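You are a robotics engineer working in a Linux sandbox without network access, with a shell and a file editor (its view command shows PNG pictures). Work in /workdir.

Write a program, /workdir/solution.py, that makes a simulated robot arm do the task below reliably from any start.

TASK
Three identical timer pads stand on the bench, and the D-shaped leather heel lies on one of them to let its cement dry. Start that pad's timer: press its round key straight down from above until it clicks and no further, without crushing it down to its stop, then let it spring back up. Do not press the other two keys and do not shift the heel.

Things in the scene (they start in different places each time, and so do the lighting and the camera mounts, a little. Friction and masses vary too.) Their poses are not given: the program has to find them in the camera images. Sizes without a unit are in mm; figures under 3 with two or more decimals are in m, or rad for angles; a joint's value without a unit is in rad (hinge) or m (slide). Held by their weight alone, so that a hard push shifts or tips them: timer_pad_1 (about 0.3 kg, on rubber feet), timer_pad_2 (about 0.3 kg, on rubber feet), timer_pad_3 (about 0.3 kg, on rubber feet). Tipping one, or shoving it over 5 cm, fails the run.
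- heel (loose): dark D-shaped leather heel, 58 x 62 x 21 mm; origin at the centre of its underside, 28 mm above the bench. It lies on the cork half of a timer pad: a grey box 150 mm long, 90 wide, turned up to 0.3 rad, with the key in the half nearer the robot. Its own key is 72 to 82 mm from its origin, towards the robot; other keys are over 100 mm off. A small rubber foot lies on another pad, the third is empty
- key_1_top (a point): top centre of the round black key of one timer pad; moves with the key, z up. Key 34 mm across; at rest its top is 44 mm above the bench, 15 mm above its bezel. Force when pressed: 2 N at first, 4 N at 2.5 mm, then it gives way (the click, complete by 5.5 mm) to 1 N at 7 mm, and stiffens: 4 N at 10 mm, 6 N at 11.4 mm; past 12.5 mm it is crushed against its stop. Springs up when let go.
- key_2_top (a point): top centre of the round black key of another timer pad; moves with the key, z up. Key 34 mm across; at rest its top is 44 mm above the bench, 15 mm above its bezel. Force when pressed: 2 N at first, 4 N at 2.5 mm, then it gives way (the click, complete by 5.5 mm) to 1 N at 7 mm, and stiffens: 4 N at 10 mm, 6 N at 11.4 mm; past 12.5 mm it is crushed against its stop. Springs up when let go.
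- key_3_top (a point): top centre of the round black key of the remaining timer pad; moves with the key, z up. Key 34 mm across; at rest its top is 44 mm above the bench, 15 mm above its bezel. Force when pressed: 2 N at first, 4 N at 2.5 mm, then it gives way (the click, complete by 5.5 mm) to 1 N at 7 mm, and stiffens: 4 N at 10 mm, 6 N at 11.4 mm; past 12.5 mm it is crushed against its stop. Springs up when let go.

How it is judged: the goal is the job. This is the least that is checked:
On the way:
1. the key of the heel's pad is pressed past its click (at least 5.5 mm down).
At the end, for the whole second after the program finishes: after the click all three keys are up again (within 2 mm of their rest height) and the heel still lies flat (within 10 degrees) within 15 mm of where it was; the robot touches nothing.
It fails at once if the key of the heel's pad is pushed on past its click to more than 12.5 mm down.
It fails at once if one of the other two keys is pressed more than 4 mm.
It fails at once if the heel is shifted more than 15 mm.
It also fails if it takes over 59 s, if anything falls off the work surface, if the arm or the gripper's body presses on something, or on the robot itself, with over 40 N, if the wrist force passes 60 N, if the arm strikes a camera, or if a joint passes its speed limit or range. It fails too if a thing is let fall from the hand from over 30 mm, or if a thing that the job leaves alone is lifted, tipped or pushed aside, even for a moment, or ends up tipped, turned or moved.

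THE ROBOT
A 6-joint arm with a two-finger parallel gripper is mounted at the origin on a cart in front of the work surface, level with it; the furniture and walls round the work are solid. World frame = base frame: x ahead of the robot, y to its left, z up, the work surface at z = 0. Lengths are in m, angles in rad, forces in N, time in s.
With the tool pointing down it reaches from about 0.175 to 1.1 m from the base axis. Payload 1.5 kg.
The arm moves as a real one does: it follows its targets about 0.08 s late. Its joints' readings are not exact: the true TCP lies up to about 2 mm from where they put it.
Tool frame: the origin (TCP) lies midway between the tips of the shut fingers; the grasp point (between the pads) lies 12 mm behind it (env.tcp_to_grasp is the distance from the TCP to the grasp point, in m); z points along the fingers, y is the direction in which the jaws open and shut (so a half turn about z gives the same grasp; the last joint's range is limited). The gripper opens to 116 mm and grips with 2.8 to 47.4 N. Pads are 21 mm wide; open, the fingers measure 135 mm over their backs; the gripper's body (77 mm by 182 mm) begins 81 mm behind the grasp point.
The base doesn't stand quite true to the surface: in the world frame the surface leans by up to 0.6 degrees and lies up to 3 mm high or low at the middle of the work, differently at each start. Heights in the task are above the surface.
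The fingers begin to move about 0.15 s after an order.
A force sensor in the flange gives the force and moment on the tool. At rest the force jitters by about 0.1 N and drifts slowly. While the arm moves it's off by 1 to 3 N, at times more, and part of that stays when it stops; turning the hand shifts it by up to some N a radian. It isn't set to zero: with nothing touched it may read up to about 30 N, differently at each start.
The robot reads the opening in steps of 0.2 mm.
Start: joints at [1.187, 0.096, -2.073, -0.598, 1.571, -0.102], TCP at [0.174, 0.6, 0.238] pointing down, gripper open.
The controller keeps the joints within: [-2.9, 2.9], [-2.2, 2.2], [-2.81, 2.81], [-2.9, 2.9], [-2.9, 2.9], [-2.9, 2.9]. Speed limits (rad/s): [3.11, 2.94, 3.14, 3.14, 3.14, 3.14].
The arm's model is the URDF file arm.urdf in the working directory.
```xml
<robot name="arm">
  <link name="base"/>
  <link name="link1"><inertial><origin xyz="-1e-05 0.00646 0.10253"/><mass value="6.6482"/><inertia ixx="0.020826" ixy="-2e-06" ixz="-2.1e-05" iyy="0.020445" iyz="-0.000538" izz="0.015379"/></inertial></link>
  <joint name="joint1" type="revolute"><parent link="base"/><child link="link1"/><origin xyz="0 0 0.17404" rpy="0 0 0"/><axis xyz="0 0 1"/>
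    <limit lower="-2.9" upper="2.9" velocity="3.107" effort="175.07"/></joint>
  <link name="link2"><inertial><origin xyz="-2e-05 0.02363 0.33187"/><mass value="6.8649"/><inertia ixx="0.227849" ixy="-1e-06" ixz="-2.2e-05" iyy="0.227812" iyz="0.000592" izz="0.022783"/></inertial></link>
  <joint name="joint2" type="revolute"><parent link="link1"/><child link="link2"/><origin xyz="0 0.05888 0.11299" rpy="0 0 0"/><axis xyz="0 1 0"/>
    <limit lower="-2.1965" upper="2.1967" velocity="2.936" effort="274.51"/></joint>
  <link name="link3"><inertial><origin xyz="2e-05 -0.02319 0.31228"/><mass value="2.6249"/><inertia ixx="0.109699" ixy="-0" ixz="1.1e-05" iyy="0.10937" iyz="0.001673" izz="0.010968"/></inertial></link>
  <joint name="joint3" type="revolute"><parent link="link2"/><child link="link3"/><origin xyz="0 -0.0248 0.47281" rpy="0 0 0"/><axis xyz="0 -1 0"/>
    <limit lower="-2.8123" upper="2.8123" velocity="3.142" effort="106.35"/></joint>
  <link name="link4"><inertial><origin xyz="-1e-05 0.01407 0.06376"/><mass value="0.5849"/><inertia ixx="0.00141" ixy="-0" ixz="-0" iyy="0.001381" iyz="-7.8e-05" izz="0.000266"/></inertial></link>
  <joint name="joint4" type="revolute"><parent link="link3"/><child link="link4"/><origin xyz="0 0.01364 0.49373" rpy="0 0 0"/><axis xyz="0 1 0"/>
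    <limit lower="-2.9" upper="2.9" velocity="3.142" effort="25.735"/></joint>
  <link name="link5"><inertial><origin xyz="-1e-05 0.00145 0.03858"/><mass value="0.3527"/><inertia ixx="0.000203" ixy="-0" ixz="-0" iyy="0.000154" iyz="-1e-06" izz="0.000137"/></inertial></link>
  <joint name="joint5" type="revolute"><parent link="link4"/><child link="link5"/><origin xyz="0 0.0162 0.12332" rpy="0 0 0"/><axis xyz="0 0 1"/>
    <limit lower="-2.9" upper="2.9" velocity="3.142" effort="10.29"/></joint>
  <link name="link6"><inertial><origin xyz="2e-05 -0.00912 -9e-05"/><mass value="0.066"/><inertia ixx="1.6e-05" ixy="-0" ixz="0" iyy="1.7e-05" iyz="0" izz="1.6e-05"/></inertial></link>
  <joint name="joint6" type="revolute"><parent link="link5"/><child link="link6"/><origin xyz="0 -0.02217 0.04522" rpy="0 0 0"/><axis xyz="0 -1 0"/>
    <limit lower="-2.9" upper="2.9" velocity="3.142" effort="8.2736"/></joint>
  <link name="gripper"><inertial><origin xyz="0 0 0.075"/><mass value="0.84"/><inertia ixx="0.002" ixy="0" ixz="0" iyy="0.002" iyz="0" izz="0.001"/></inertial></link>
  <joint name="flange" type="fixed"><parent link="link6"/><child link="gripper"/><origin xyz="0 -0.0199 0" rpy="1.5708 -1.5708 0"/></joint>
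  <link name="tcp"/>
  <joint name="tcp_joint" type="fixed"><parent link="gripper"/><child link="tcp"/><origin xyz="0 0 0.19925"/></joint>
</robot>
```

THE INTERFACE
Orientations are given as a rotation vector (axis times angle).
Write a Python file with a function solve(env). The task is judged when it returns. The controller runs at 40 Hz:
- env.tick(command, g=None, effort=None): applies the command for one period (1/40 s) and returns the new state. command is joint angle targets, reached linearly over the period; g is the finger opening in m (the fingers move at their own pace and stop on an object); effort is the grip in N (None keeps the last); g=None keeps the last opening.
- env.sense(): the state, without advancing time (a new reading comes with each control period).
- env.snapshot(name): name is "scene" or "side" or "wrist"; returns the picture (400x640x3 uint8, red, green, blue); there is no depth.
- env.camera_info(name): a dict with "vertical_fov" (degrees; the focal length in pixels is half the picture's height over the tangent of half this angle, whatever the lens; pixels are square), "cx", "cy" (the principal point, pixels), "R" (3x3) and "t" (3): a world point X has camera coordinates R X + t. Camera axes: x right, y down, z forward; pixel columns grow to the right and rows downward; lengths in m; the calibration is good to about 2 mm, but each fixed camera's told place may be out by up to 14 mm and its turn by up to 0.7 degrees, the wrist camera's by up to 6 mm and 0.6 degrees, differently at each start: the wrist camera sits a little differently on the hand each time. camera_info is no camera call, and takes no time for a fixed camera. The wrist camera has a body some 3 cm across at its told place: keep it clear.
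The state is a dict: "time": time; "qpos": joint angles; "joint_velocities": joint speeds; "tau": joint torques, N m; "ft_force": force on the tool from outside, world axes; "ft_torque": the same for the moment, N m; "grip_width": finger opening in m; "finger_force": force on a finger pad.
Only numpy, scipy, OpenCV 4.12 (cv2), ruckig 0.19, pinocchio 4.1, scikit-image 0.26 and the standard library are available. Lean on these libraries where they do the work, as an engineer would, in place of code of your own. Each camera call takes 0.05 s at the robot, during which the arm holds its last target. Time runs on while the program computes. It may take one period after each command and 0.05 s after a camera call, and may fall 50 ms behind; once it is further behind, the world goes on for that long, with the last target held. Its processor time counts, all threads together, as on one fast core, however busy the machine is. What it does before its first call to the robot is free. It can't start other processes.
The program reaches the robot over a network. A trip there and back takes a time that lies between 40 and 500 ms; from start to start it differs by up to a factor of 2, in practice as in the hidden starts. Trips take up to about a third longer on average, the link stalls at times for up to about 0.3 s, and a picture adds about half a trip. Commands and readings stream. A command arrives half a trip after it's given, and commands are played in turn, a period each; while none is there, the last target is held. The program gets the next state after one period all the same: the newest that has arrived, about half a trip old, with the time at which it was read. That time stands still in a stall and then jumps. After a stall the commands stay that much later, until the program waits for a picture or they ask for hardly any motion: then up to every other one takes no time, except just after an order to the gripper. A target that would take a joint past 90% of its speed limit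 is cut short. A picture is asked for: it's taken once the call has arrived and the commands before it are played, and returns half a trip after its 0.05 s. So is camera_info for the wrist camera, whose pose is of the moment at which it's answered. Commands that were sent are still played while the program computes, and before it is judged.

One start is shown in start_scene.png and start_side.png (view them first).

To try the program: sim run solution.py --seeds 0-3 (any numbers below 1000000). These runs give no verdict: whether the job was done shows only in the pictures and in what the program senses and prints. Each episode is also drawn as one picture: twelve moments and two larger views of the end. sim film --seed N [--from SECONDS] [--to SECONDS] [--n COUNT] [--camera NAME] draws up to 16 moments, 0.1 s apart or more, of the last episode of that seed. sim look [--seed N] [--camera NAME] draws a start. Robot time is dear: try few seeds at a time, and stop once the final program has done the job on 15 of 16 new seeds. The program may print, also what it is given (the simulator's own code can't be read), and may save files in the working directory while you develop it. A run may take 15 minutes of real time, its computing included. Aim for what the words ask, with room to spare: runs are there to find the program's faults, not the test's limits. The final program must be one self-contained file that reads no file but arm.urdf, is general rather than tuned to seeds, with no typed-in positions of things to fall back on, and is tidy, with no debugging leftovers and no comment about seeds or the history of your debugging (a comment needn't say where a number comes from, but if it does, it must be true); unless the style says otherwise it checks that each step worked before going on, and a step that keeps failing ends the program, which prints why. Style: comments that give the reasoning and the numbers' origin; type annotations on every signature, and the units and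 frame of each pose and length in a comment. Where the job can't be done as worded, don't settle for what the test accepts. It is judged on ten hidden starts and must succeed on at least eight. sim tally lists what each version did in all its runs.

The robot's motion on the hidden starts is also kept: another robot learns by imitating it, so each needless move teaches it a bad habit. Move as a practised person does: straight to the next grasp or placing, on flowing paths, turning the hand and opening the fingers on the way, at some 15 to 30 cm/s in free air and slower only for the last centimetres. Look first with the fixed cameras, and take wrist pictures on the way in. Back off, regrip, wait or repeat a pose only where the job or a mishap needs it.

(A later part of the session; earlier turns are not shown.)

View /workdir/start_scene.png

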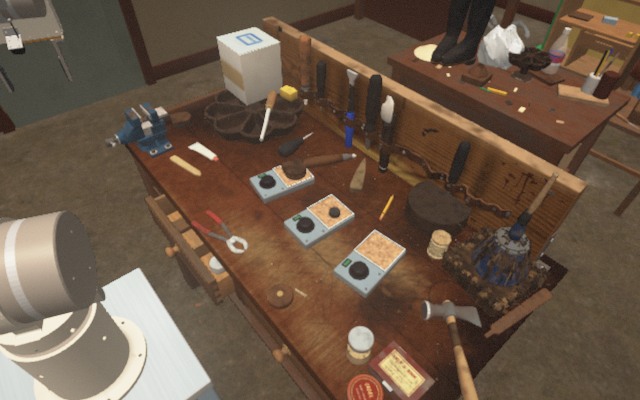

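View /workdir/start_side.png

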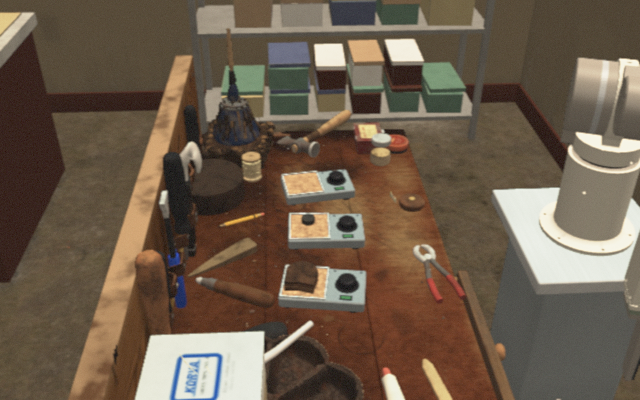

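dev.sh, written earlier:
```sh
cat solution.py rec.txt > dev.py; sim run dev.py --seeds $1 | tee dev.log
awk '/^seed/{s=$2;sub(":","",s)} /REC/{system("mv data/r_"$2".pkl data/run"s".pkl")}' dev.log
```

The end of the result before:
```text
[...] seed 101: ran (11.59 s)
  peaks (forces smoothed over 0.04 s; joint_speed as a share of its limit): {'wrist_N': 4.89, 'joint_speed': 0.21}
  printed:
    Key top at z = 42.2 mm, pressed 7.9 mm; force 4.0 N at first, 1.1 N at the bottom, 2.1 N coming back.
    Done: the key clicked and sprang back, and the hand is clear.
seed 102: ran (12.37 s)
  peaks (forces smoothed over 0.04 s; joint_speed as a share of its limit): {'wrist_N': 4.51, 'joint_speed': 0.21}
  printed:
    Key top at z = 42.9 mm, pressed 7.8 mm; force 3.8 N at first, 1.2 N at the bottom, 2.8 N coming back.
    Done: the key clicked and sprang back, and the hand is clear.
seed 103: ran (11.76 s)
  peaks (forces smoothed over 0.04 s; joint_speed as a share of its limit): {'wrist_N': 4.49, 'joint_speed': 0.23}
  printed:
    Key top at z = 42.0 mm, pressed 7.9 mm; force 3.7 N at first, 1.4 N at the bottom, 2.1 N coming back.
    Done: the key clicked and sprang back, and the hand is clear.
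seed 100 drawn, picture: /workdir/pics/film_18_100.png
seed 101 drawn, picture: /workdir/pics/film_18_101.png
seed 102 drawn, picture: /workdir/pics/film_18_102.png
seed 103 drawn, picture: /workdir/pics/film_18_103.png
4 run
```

```bash
cd /workdir; sim tally; ls pics; sed -n '/pressing/,$p' solution.py | head -60
```

View /workdir/pics/film_18_100.png

```text
version 1, grab.py: 8 runs, on seeds 0-7; peak wrist force 0 N, highest fall 0 mm, largest shift of a thing to be left alone 0 mm
version 2, dev.py: 2 runs, on seeds 1-2; peak wrist force 5 N, highest fall 0 mm, largest shift of a thing to be left alone 0 mm
version 3, dev.py: 4 runs, on seeds 4-7; peak wrist force 5 N, highest fall 0 mm, largest shift of a thing to be left alone 0 mm
version 4, solution.py as it stands: 4 runs, on seeds 100-103; peak wrist force 5 N, highest fall 0 mm, largest shift of a thing to be left alone 1 mm
film_10_1.png
film_10_2.png
film_14_4.png
film_14_5.png
film_14_6.png
film_14_7.png
film_18_100.png
film_18_101.png
film_18_102.png
film_18_103.png
look_1.png
look_2.png
look_3.png
part_0_1.png
# -------------------------------------------------------------------------------------- pressing

def fit_key(heights: np.ndarray, forces: np.ndarray) -> tuple[float, float]:
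    """Slide the key's force curve along a stroke's heights (m, world) and forces (N).

    Returns the height of the key's top (m, world) and the sensor's zero (N) that fit best.
    Before contact the top comes out just under the lowest height reached. Unlike a threshold,
    the fit needs no fixed zero and gets over a stray reading as more come in.
    """
    tops = np.arange(heights.min() - 0.00005, heights.max(), 0.0001)
    rest = forces - np.interp(tops[:, None] - heights, KEY_DEPTHS, KEY_FORCES, left=0.0)
    best = rest.var(axis=1).argmin()
    return float(tops[best]), float(rest[best].mean())


def push_between(depths: np.ndarray, pushes: np.ndarray, start: float, end: float) -> float:
    """The median push (N) between two depths of the key (m); NaN if there is no reading."""
    chosen = pushes[(depths > start) & (depths < end)]
    return float(np.median(chosen)) if chosen.size else np.nan


def locate_key(arm: Arm, rough: np.ndarray) -> np.ndarray:
    """x, y (m, world) of the heel's key from a wrist picture, given its rough x, y."""
    pad = heel_pad(find_pads(arm.wrist_view(), rough, CLOSE_SIZE, cell=0.001))
    if pad is None:
        raise JobFailed("the wrist camera does not show the heel's pad under the hand")
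    return pad.key


def feel_top(arm: Arm, key: np.ndarray) -> float:
    """Go down onto the key at x, y (m, world) until its top's height (m, world) is sure.

    Readings come too late to stop on the click itself. So the target is never more than
    PRESS_DEPTH under the highest place where the key's top can still be: however long the link
    stalls, the key is not crushed.
    """
    arm.move(np.append(key, KEY_TOP + FEEL_HEIGHT), APPROACH_SPEED, end_vz=-PRESS_SPEED)
    arm.felt.clear()
    highest, lowest = KEY_TOP + HEIGHT_DOUBT, KEY_TOP - HEIGHT_DOUBT
    top = highest
    for _ in range(round(7.0 / PERIOD)):  # 7 s: about twice what the longest stroke takes
        arm.aim(np.append(key, min(top, highest) - PRESS_DEPTH), PRESS_SPEED)
        arm.step()
        heights, forces = arm.felt_below(KEY_TOP + FEEL_HEIGHT)
        if not heights.size:
            continue
        top, zero = fit_key(heights, forces)
        if forces[-1] - zero > MAX_PUSH:
            raise JobFailed(f"the fingers met something hard ({forces[-1] - zero:.0f} N)")
        if top < lowest:
            break
        if top < highest and top - heights[-1] > SURE_DEPTH:
            return top
    raise JobFailed("the fingers felt no key")


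def press(arm: Arm, key: np.ndarray) -> None:
    """Push the key at x, y (m, world) past its click and rise clear, in one unbroken stroke."""
    top = feel_top(arm, key)  # m, world
    arm.move(np.append(key, top - PRESS_DEPTH), PRESS_SPEED)
```

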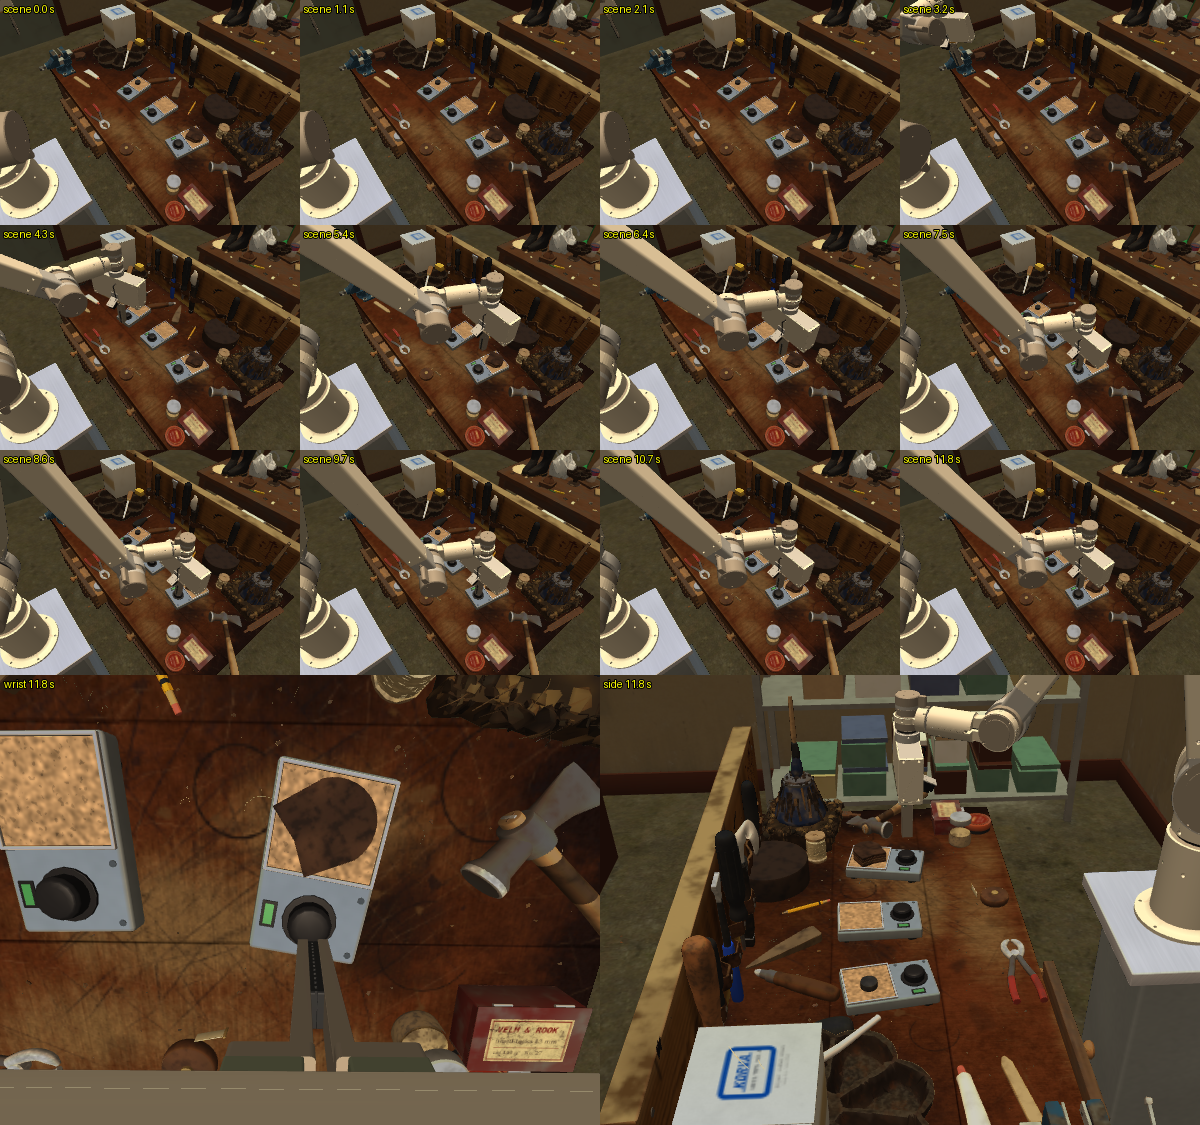

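```bash
cd /workdir; for s in 100 101 102 103; do sim film --seed $s --from 8.3 --to 10.8 --n 6 --camera wrist; done | tee f.log; python - <<'E'
import cv2,numpy as np
I=[cv2.imread(l.split()[-1]) for l in open('/workdir/f.log')]
cv2.imwrite('/workdir/o.png',np.vstack([np.hstack([i[r*300:r*300+260,c*400+80:c*400+340] for r in(0,1) for c in range(3)]) for i in I]))
E
```

View /workdir/o.png

```text
picture: /workdir/pics/part_1_100.png
picture: /workdir/pics/part_2_101.png
picture: /workdir/pics/part_3_102.png
picture: /workdir/pics/part_4_103.png
```

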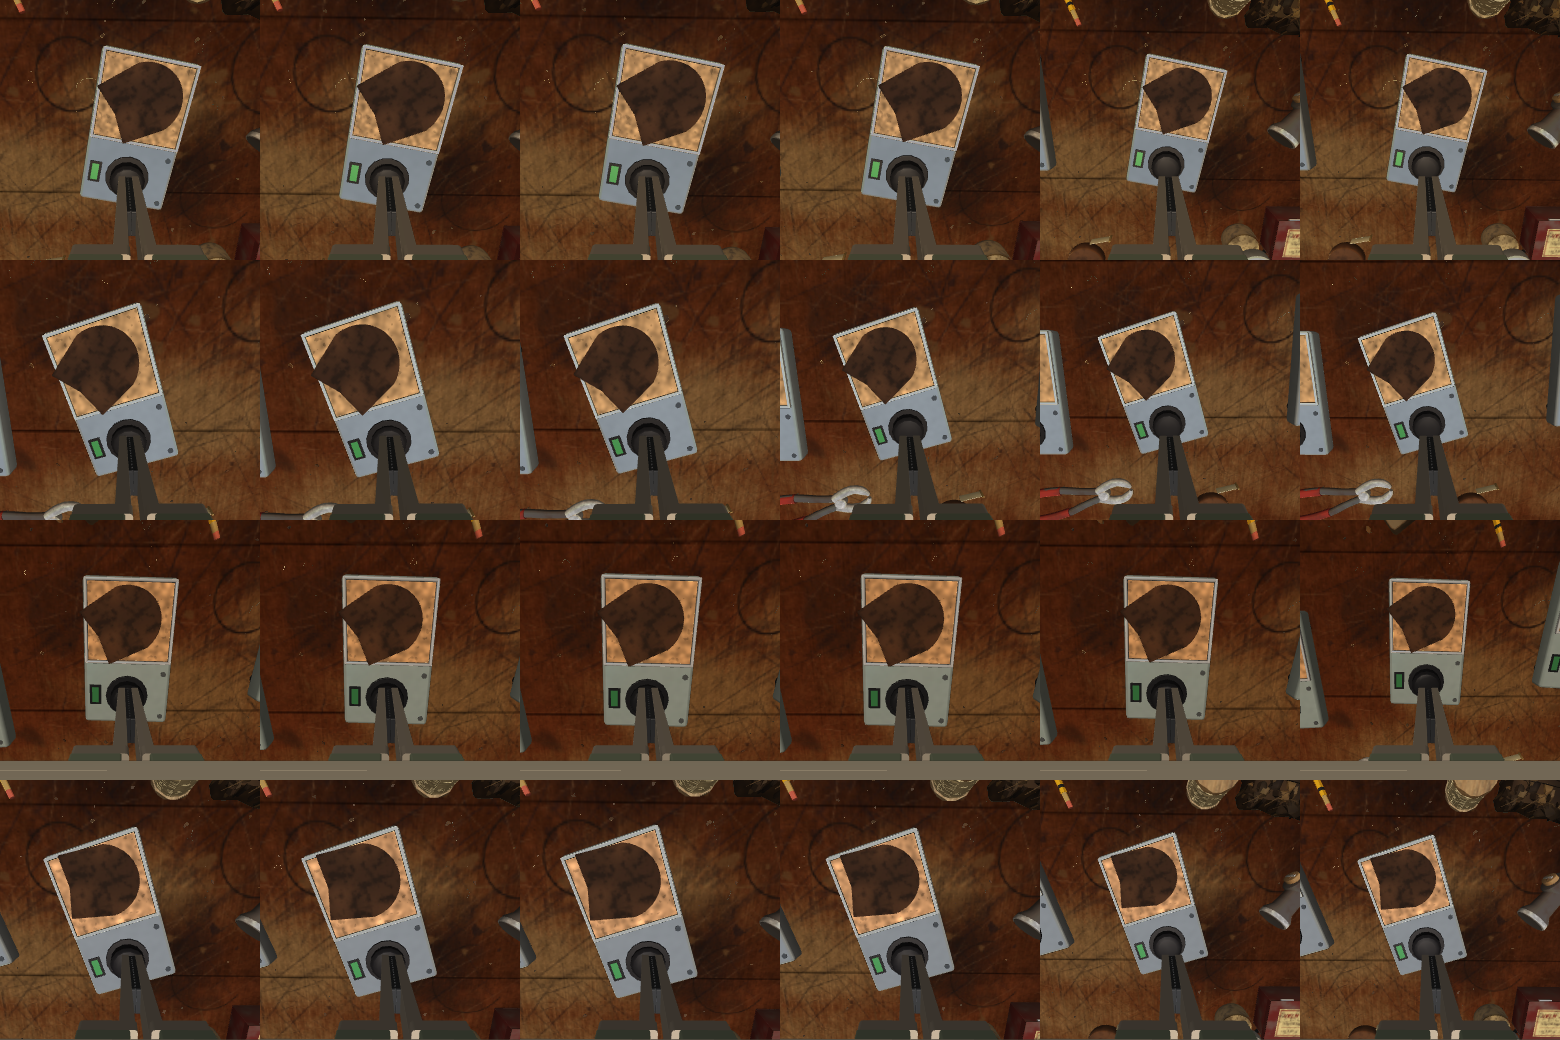

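```bash
cd /workdir; sim run solution.py --seeds 104-109; sim tally | tail -1
```

```text
seed 104: ran (13.09 s)
  peaks (forces smoothed over 0.04 s; joint_speed as a share of its limit): {'wrist_N': 4.64, 'joint_speed': 0.24}
  printed:
    Key top at z = 43.1 mm, pressed 7.7 mm; force 3.7 N at first, 1.1 N at the bottom, 2.8 N coming back.
    Done: the key clicked and sprang back, and the hand is clear.
seed 105: ran (11.11 s)
  peaks (forces smoothed over 0.04 s; joint_speed as a share of its limit): {'wrist_N': 4.69, 'joint_speed': 0.21}
  printed:
    Key top at z = 47.4 mm, pressed 7.6 mm; force 3.8 N at first, 0.9 N at the bottom, 3.2 N coming back.
    Done: the key clicked and sprang back, and the hand is clear.
seed 106: ran (13.32 s)
  peaks (forces smoothed over 0.04 s; joint_speed as a share of its limit): {'wrist_N': 4.57, 'joint_speed': 0.23}
  printed:
    Key top at z = 43.1 mm, pressed 7.8 mm; force 3.6 N at first, 1.3 N at the bottom, 2.3 N coming back.
    Done: the key clicked and sprang back, and the hand is clear.
seed 107: ran (12.37 s)
  peaks (forces smoothed over 0.04 s; joint_speed as a share of its limit): {'wrist_N': 4.64, 'joint_speed': 0.24}
  printed:
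    Key top at z = 45.0 mm, pressed 7.8 mm; force 3.8 N at first, 0.9 N at the bottom, 2.6 N coming back.
    Done: the key clicked and sprang back, and the hand is clear.
seed 108: ran (11.24 s)
  peaks (forces smoothed over 0.04 s; joint_speed as a share of its limit): {'wrist_N': 4.57, 'joint_speed': 0.21}
  printed:
    Key top at z = 46.5 mm, pressed 7.7 mm; force 3.7 N at first, 0.6 N at the bottom, 2.7 N coming back.
    Done: the key clicked and sprang back, and the hand is clear.
seed 109: ran (11.65 s)
  peaks (forces smoothed over 0.04 s; joint_speed as a share of its limit): {'wrist_N': 5.13, 'joint_speed': 0.23}
  printed:
    Key top at z = 48.6 mm, pressed 7.8 mm; force 3.6 N at first, 0.8 N at the bottom, 2.8 N coming back.
    Done: the key clicked and sprang back, and the hand is clear.
seed 104 drawn, picture: /workdir/pics/film_24_104.png
seed 105 drawn, picture: /workdir/pics/film_24_105.png
seed 106 drawn, picture: /workdir/pics/film_24_106.png
seed 107 drawn, picture: /workdir/pics/film_24_107.png
seed 108 drawn, picture: /workdir/pics/film_24_108.png
seed 109 drawn, picture: /workdir/pics/film_24_109.png
6 run
version 4, solution.py as it stands: 10 runs, on seeds 100-109; peak wrist force 5 N, highest fall 0 mm, largest shift of a thing to be left alone 1 mm
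```

```bash
cd /workdir; sim tally | tail -1; sim run solution.py --seeds 110-115; sim tally | tail -1; python - <<'E'
import cv2,numpy as np,glob
T=[]
for s in range(100,116):
    i=cv2.imread(glob.glob(f'/workdir/pics/film_*_{s}.png')[0])[675:]
    t=np.hstack([i[40:340,170:450],i[100:400,790:1010]]).copy();cv2.putText(t,str(s),(4,20),0,.7,(0,255,255),2);T.append(t)
cv2.imwrite('/workdir/o.png',np.vstack([np.hstack(T[k:k+4]) for k in range(0,16,4)]))
E
```

View /workdir/o.png

```text
version 4, solution.py as it stands: 10 runs, on seeds 100-109; peak wrist force 5 N, highest fall 0 mm, largest shift of a thing to be left alone 1 mm
seed 110: ran (12.37 s)
  peaks (forces smoothed over 0.04 s; joint_speed as a share of its limit): {'wrist_N': 4.48, 'joint_speed': 0.25}
  printed:
    Key top at z = 44.1 mm, pressed 7.9 mm; force 3.7 N at first, 1.3 N at the bottom, 2.5 N coming back.
    Done: the key clicked and sprang back, and the hand is clear.
seed 111: ran (12.04 s)
  peaks (forces smoothed over 0.04 s; joint_speed as a share of its limit): {'wrist_N': 4.7, 'joint_speed': 0.24}
  printed:
    Key top at z = 47.4 mm, pressed 7.7 mm; force 3.4 N at first, 1.5 N at the bottom, 2.9 N coming back.
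    Done: the key clicked and sprang back, and the hand is clear.
seed 112: ran (10.49 s)
  peaks (forces smoothed over 0.04 s; joint_speed as a share of its limit): {'wrist_N': 4.58, 'joint_speed': 0.18}
  printed:
    Key top at z = 41.0 mm, pressed 7.7 mm; force 3.9 N at first, 1.1 N at the bottom, 2.3 N coming back.
    Done: the key clicked and sprang back, and the hand is clear.
seed 113: ran (11.69 s)
  peaks (forces smoothed over 0.04 s; joint_speed as a share of its limit): {'wrist_N': 4.64, 'joint_speed': 0.2}
  printed:
    Key top at z = 47.0 mm, pressed 7.6 mm; force 3.5 N at first, 1.3 N at the bottom, 2.5 N coming back.
    Done: the key clicked and sprang back, and the hand is clear.
seed 114: ran (10.88 s)
  peaks (forces smoothed over 0.04 s; joint_speed as a share of its limit): {'wrist_N': 4.46, 'joint_speed': 0.18}
  printed:
    Key top at z = 41.2 mm, pressed 7.6 mm; force 3.7 N at first, 0.9 N at the bottom, 2.8 N coming back.
    Done: the key clicked and sprang back, and the hand is clear.
seed 115: ran (11.48 s)
  peaks (forces smoothed over 0.04 s; joint_speed as a share of its limit): {'wrist_N': 4.57, 'joint_speed': 0.22}
  printed:
    Key top at z = 43.8 mm, pressed 7.6 mm; force 3.7 N at first, 0.7 N at the bottom, 2.8 N coming back.
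    Done: the key clicked and sprang back, and the hand is clear.
seed 110 drawn, picture: /workdir/pics/film_30_110.png
seed 111 drawn, picture: /workdir/pics/film_30_111.png
seed 112 drawn, picture: /workdir/pics/film_30_112.png
seed 113 drawn, picture: /workdir/pics/film_30_113.png
seed 114 drawn, picture: /workdir/pics/film_30_114.png
seed 115 drawn, picture: /workdir/pics/film_30_115.png
6 run
version 4, solution.py as it stands: 16 runs, on seeds 100-115; peak wrist force 5 N, highest fall 0 mm, largest shift of a thing to be left alone 1 mm
```

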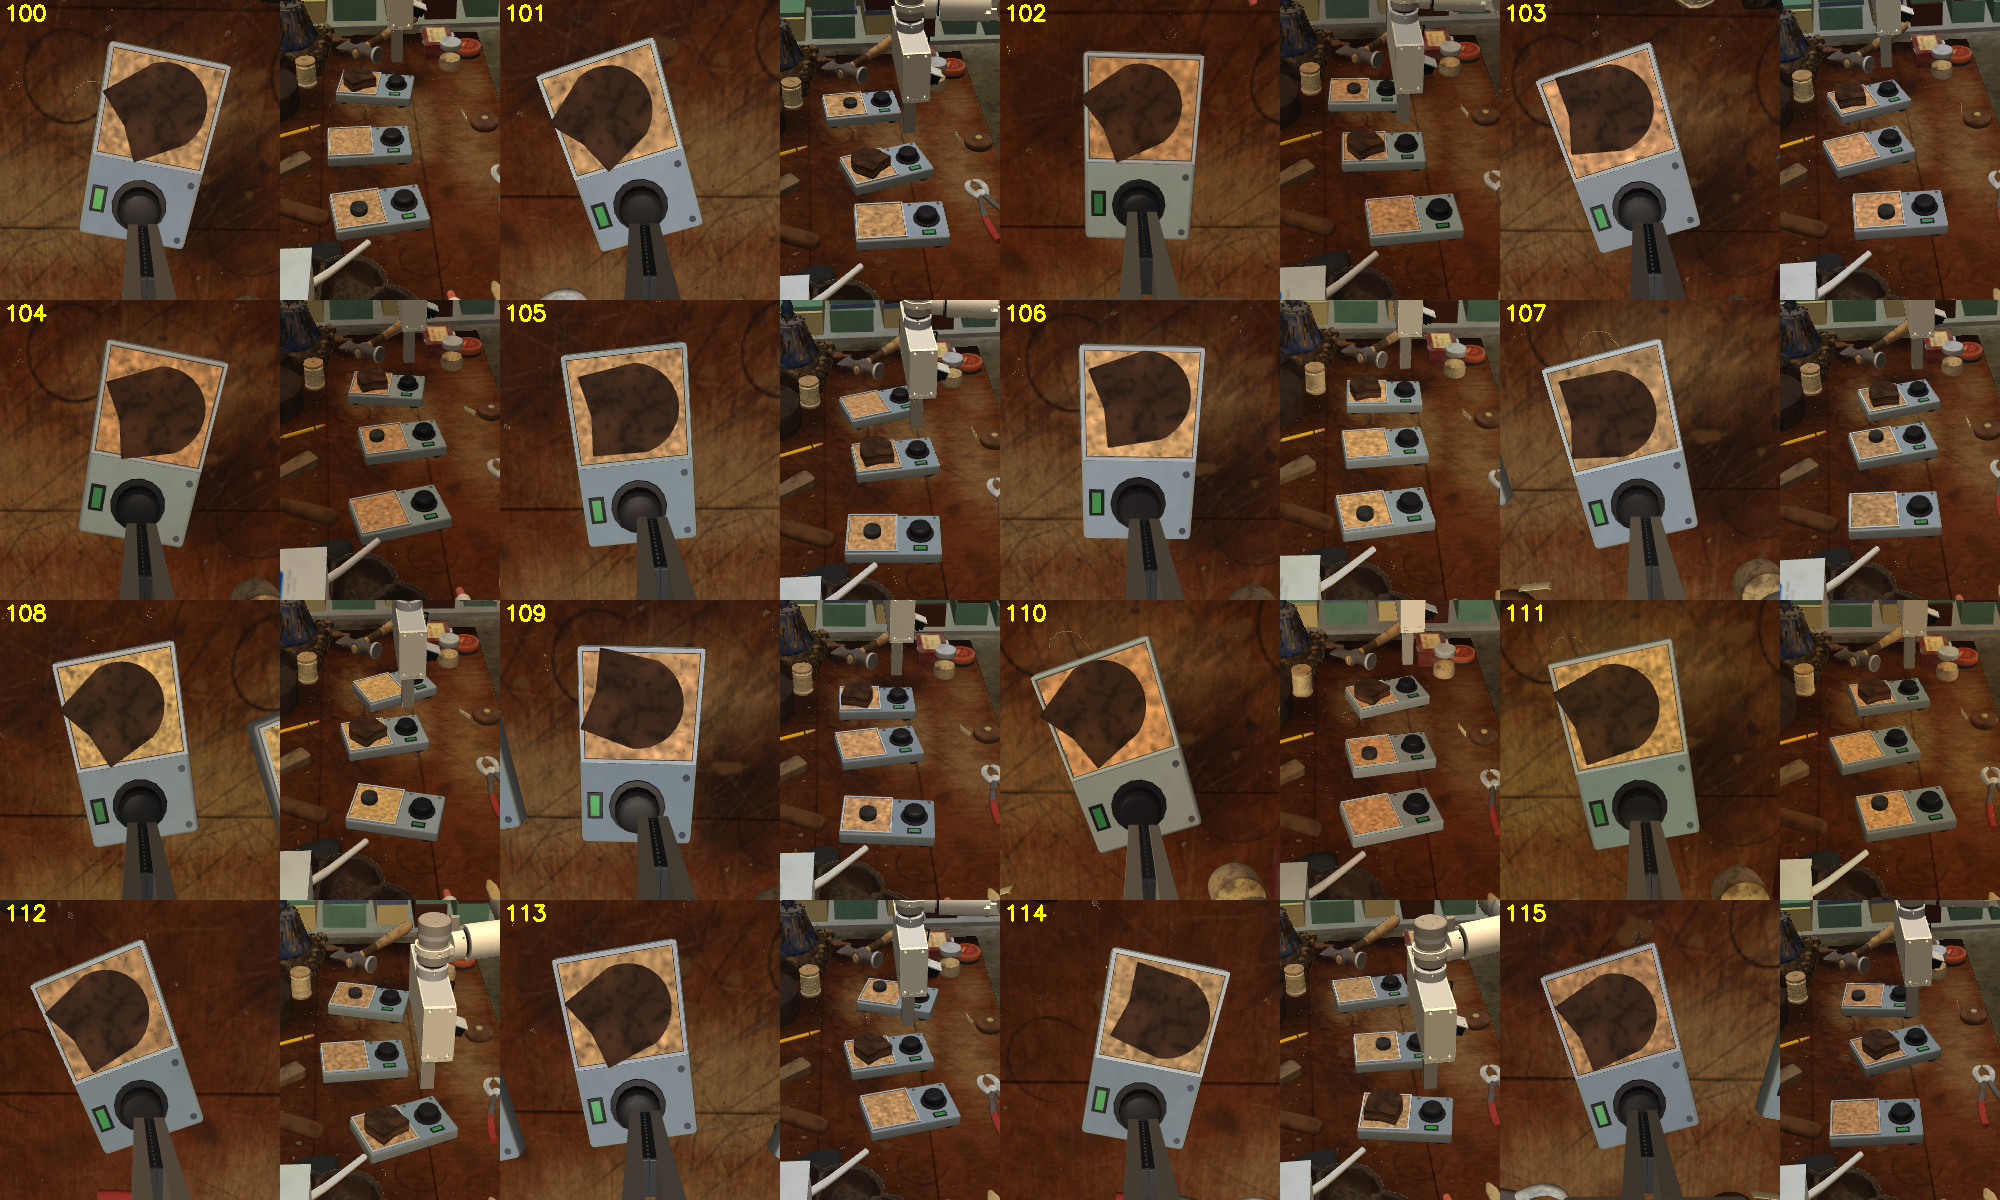

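```bash
cd /workdir; rm -rf grab.py grab.log v.py v2.py t1.py pl.py dev.py dev.sh dev.log rec.txt f.log o.png data __pycache__; ls; sim tally; grep -niE "seed|debug|pickle|open\(" solution.py || echo "no leftovers"
```

```text
arm.urdf
pics
solution.py
start_scene.png
start_side.png
version 1, grab.py: 8 runs, on seeds 0-7; peak wrist force 0 N, highest fall 0 mm, largest shift of a thing to be left alone 0 mm
version 2, dev.py: 2 runs, on seeds 1-2; peak wrist force 5 N, highest fall 0 mm, largest shift of a thing to be left alone 0 mm
version 3, dev.py: 4 runs, on seeds 4-7; peak wrist force 5 N, highest fall 0 mm, largest shift of a thing to be left alone 0 mm
version 4, solution.py as it stands: 16 runs, on seeds 100-115; peak wrist force 5 N, highest fall 0 mm, largest shift of a thing to be left alone 1 mm
no leftovers
```

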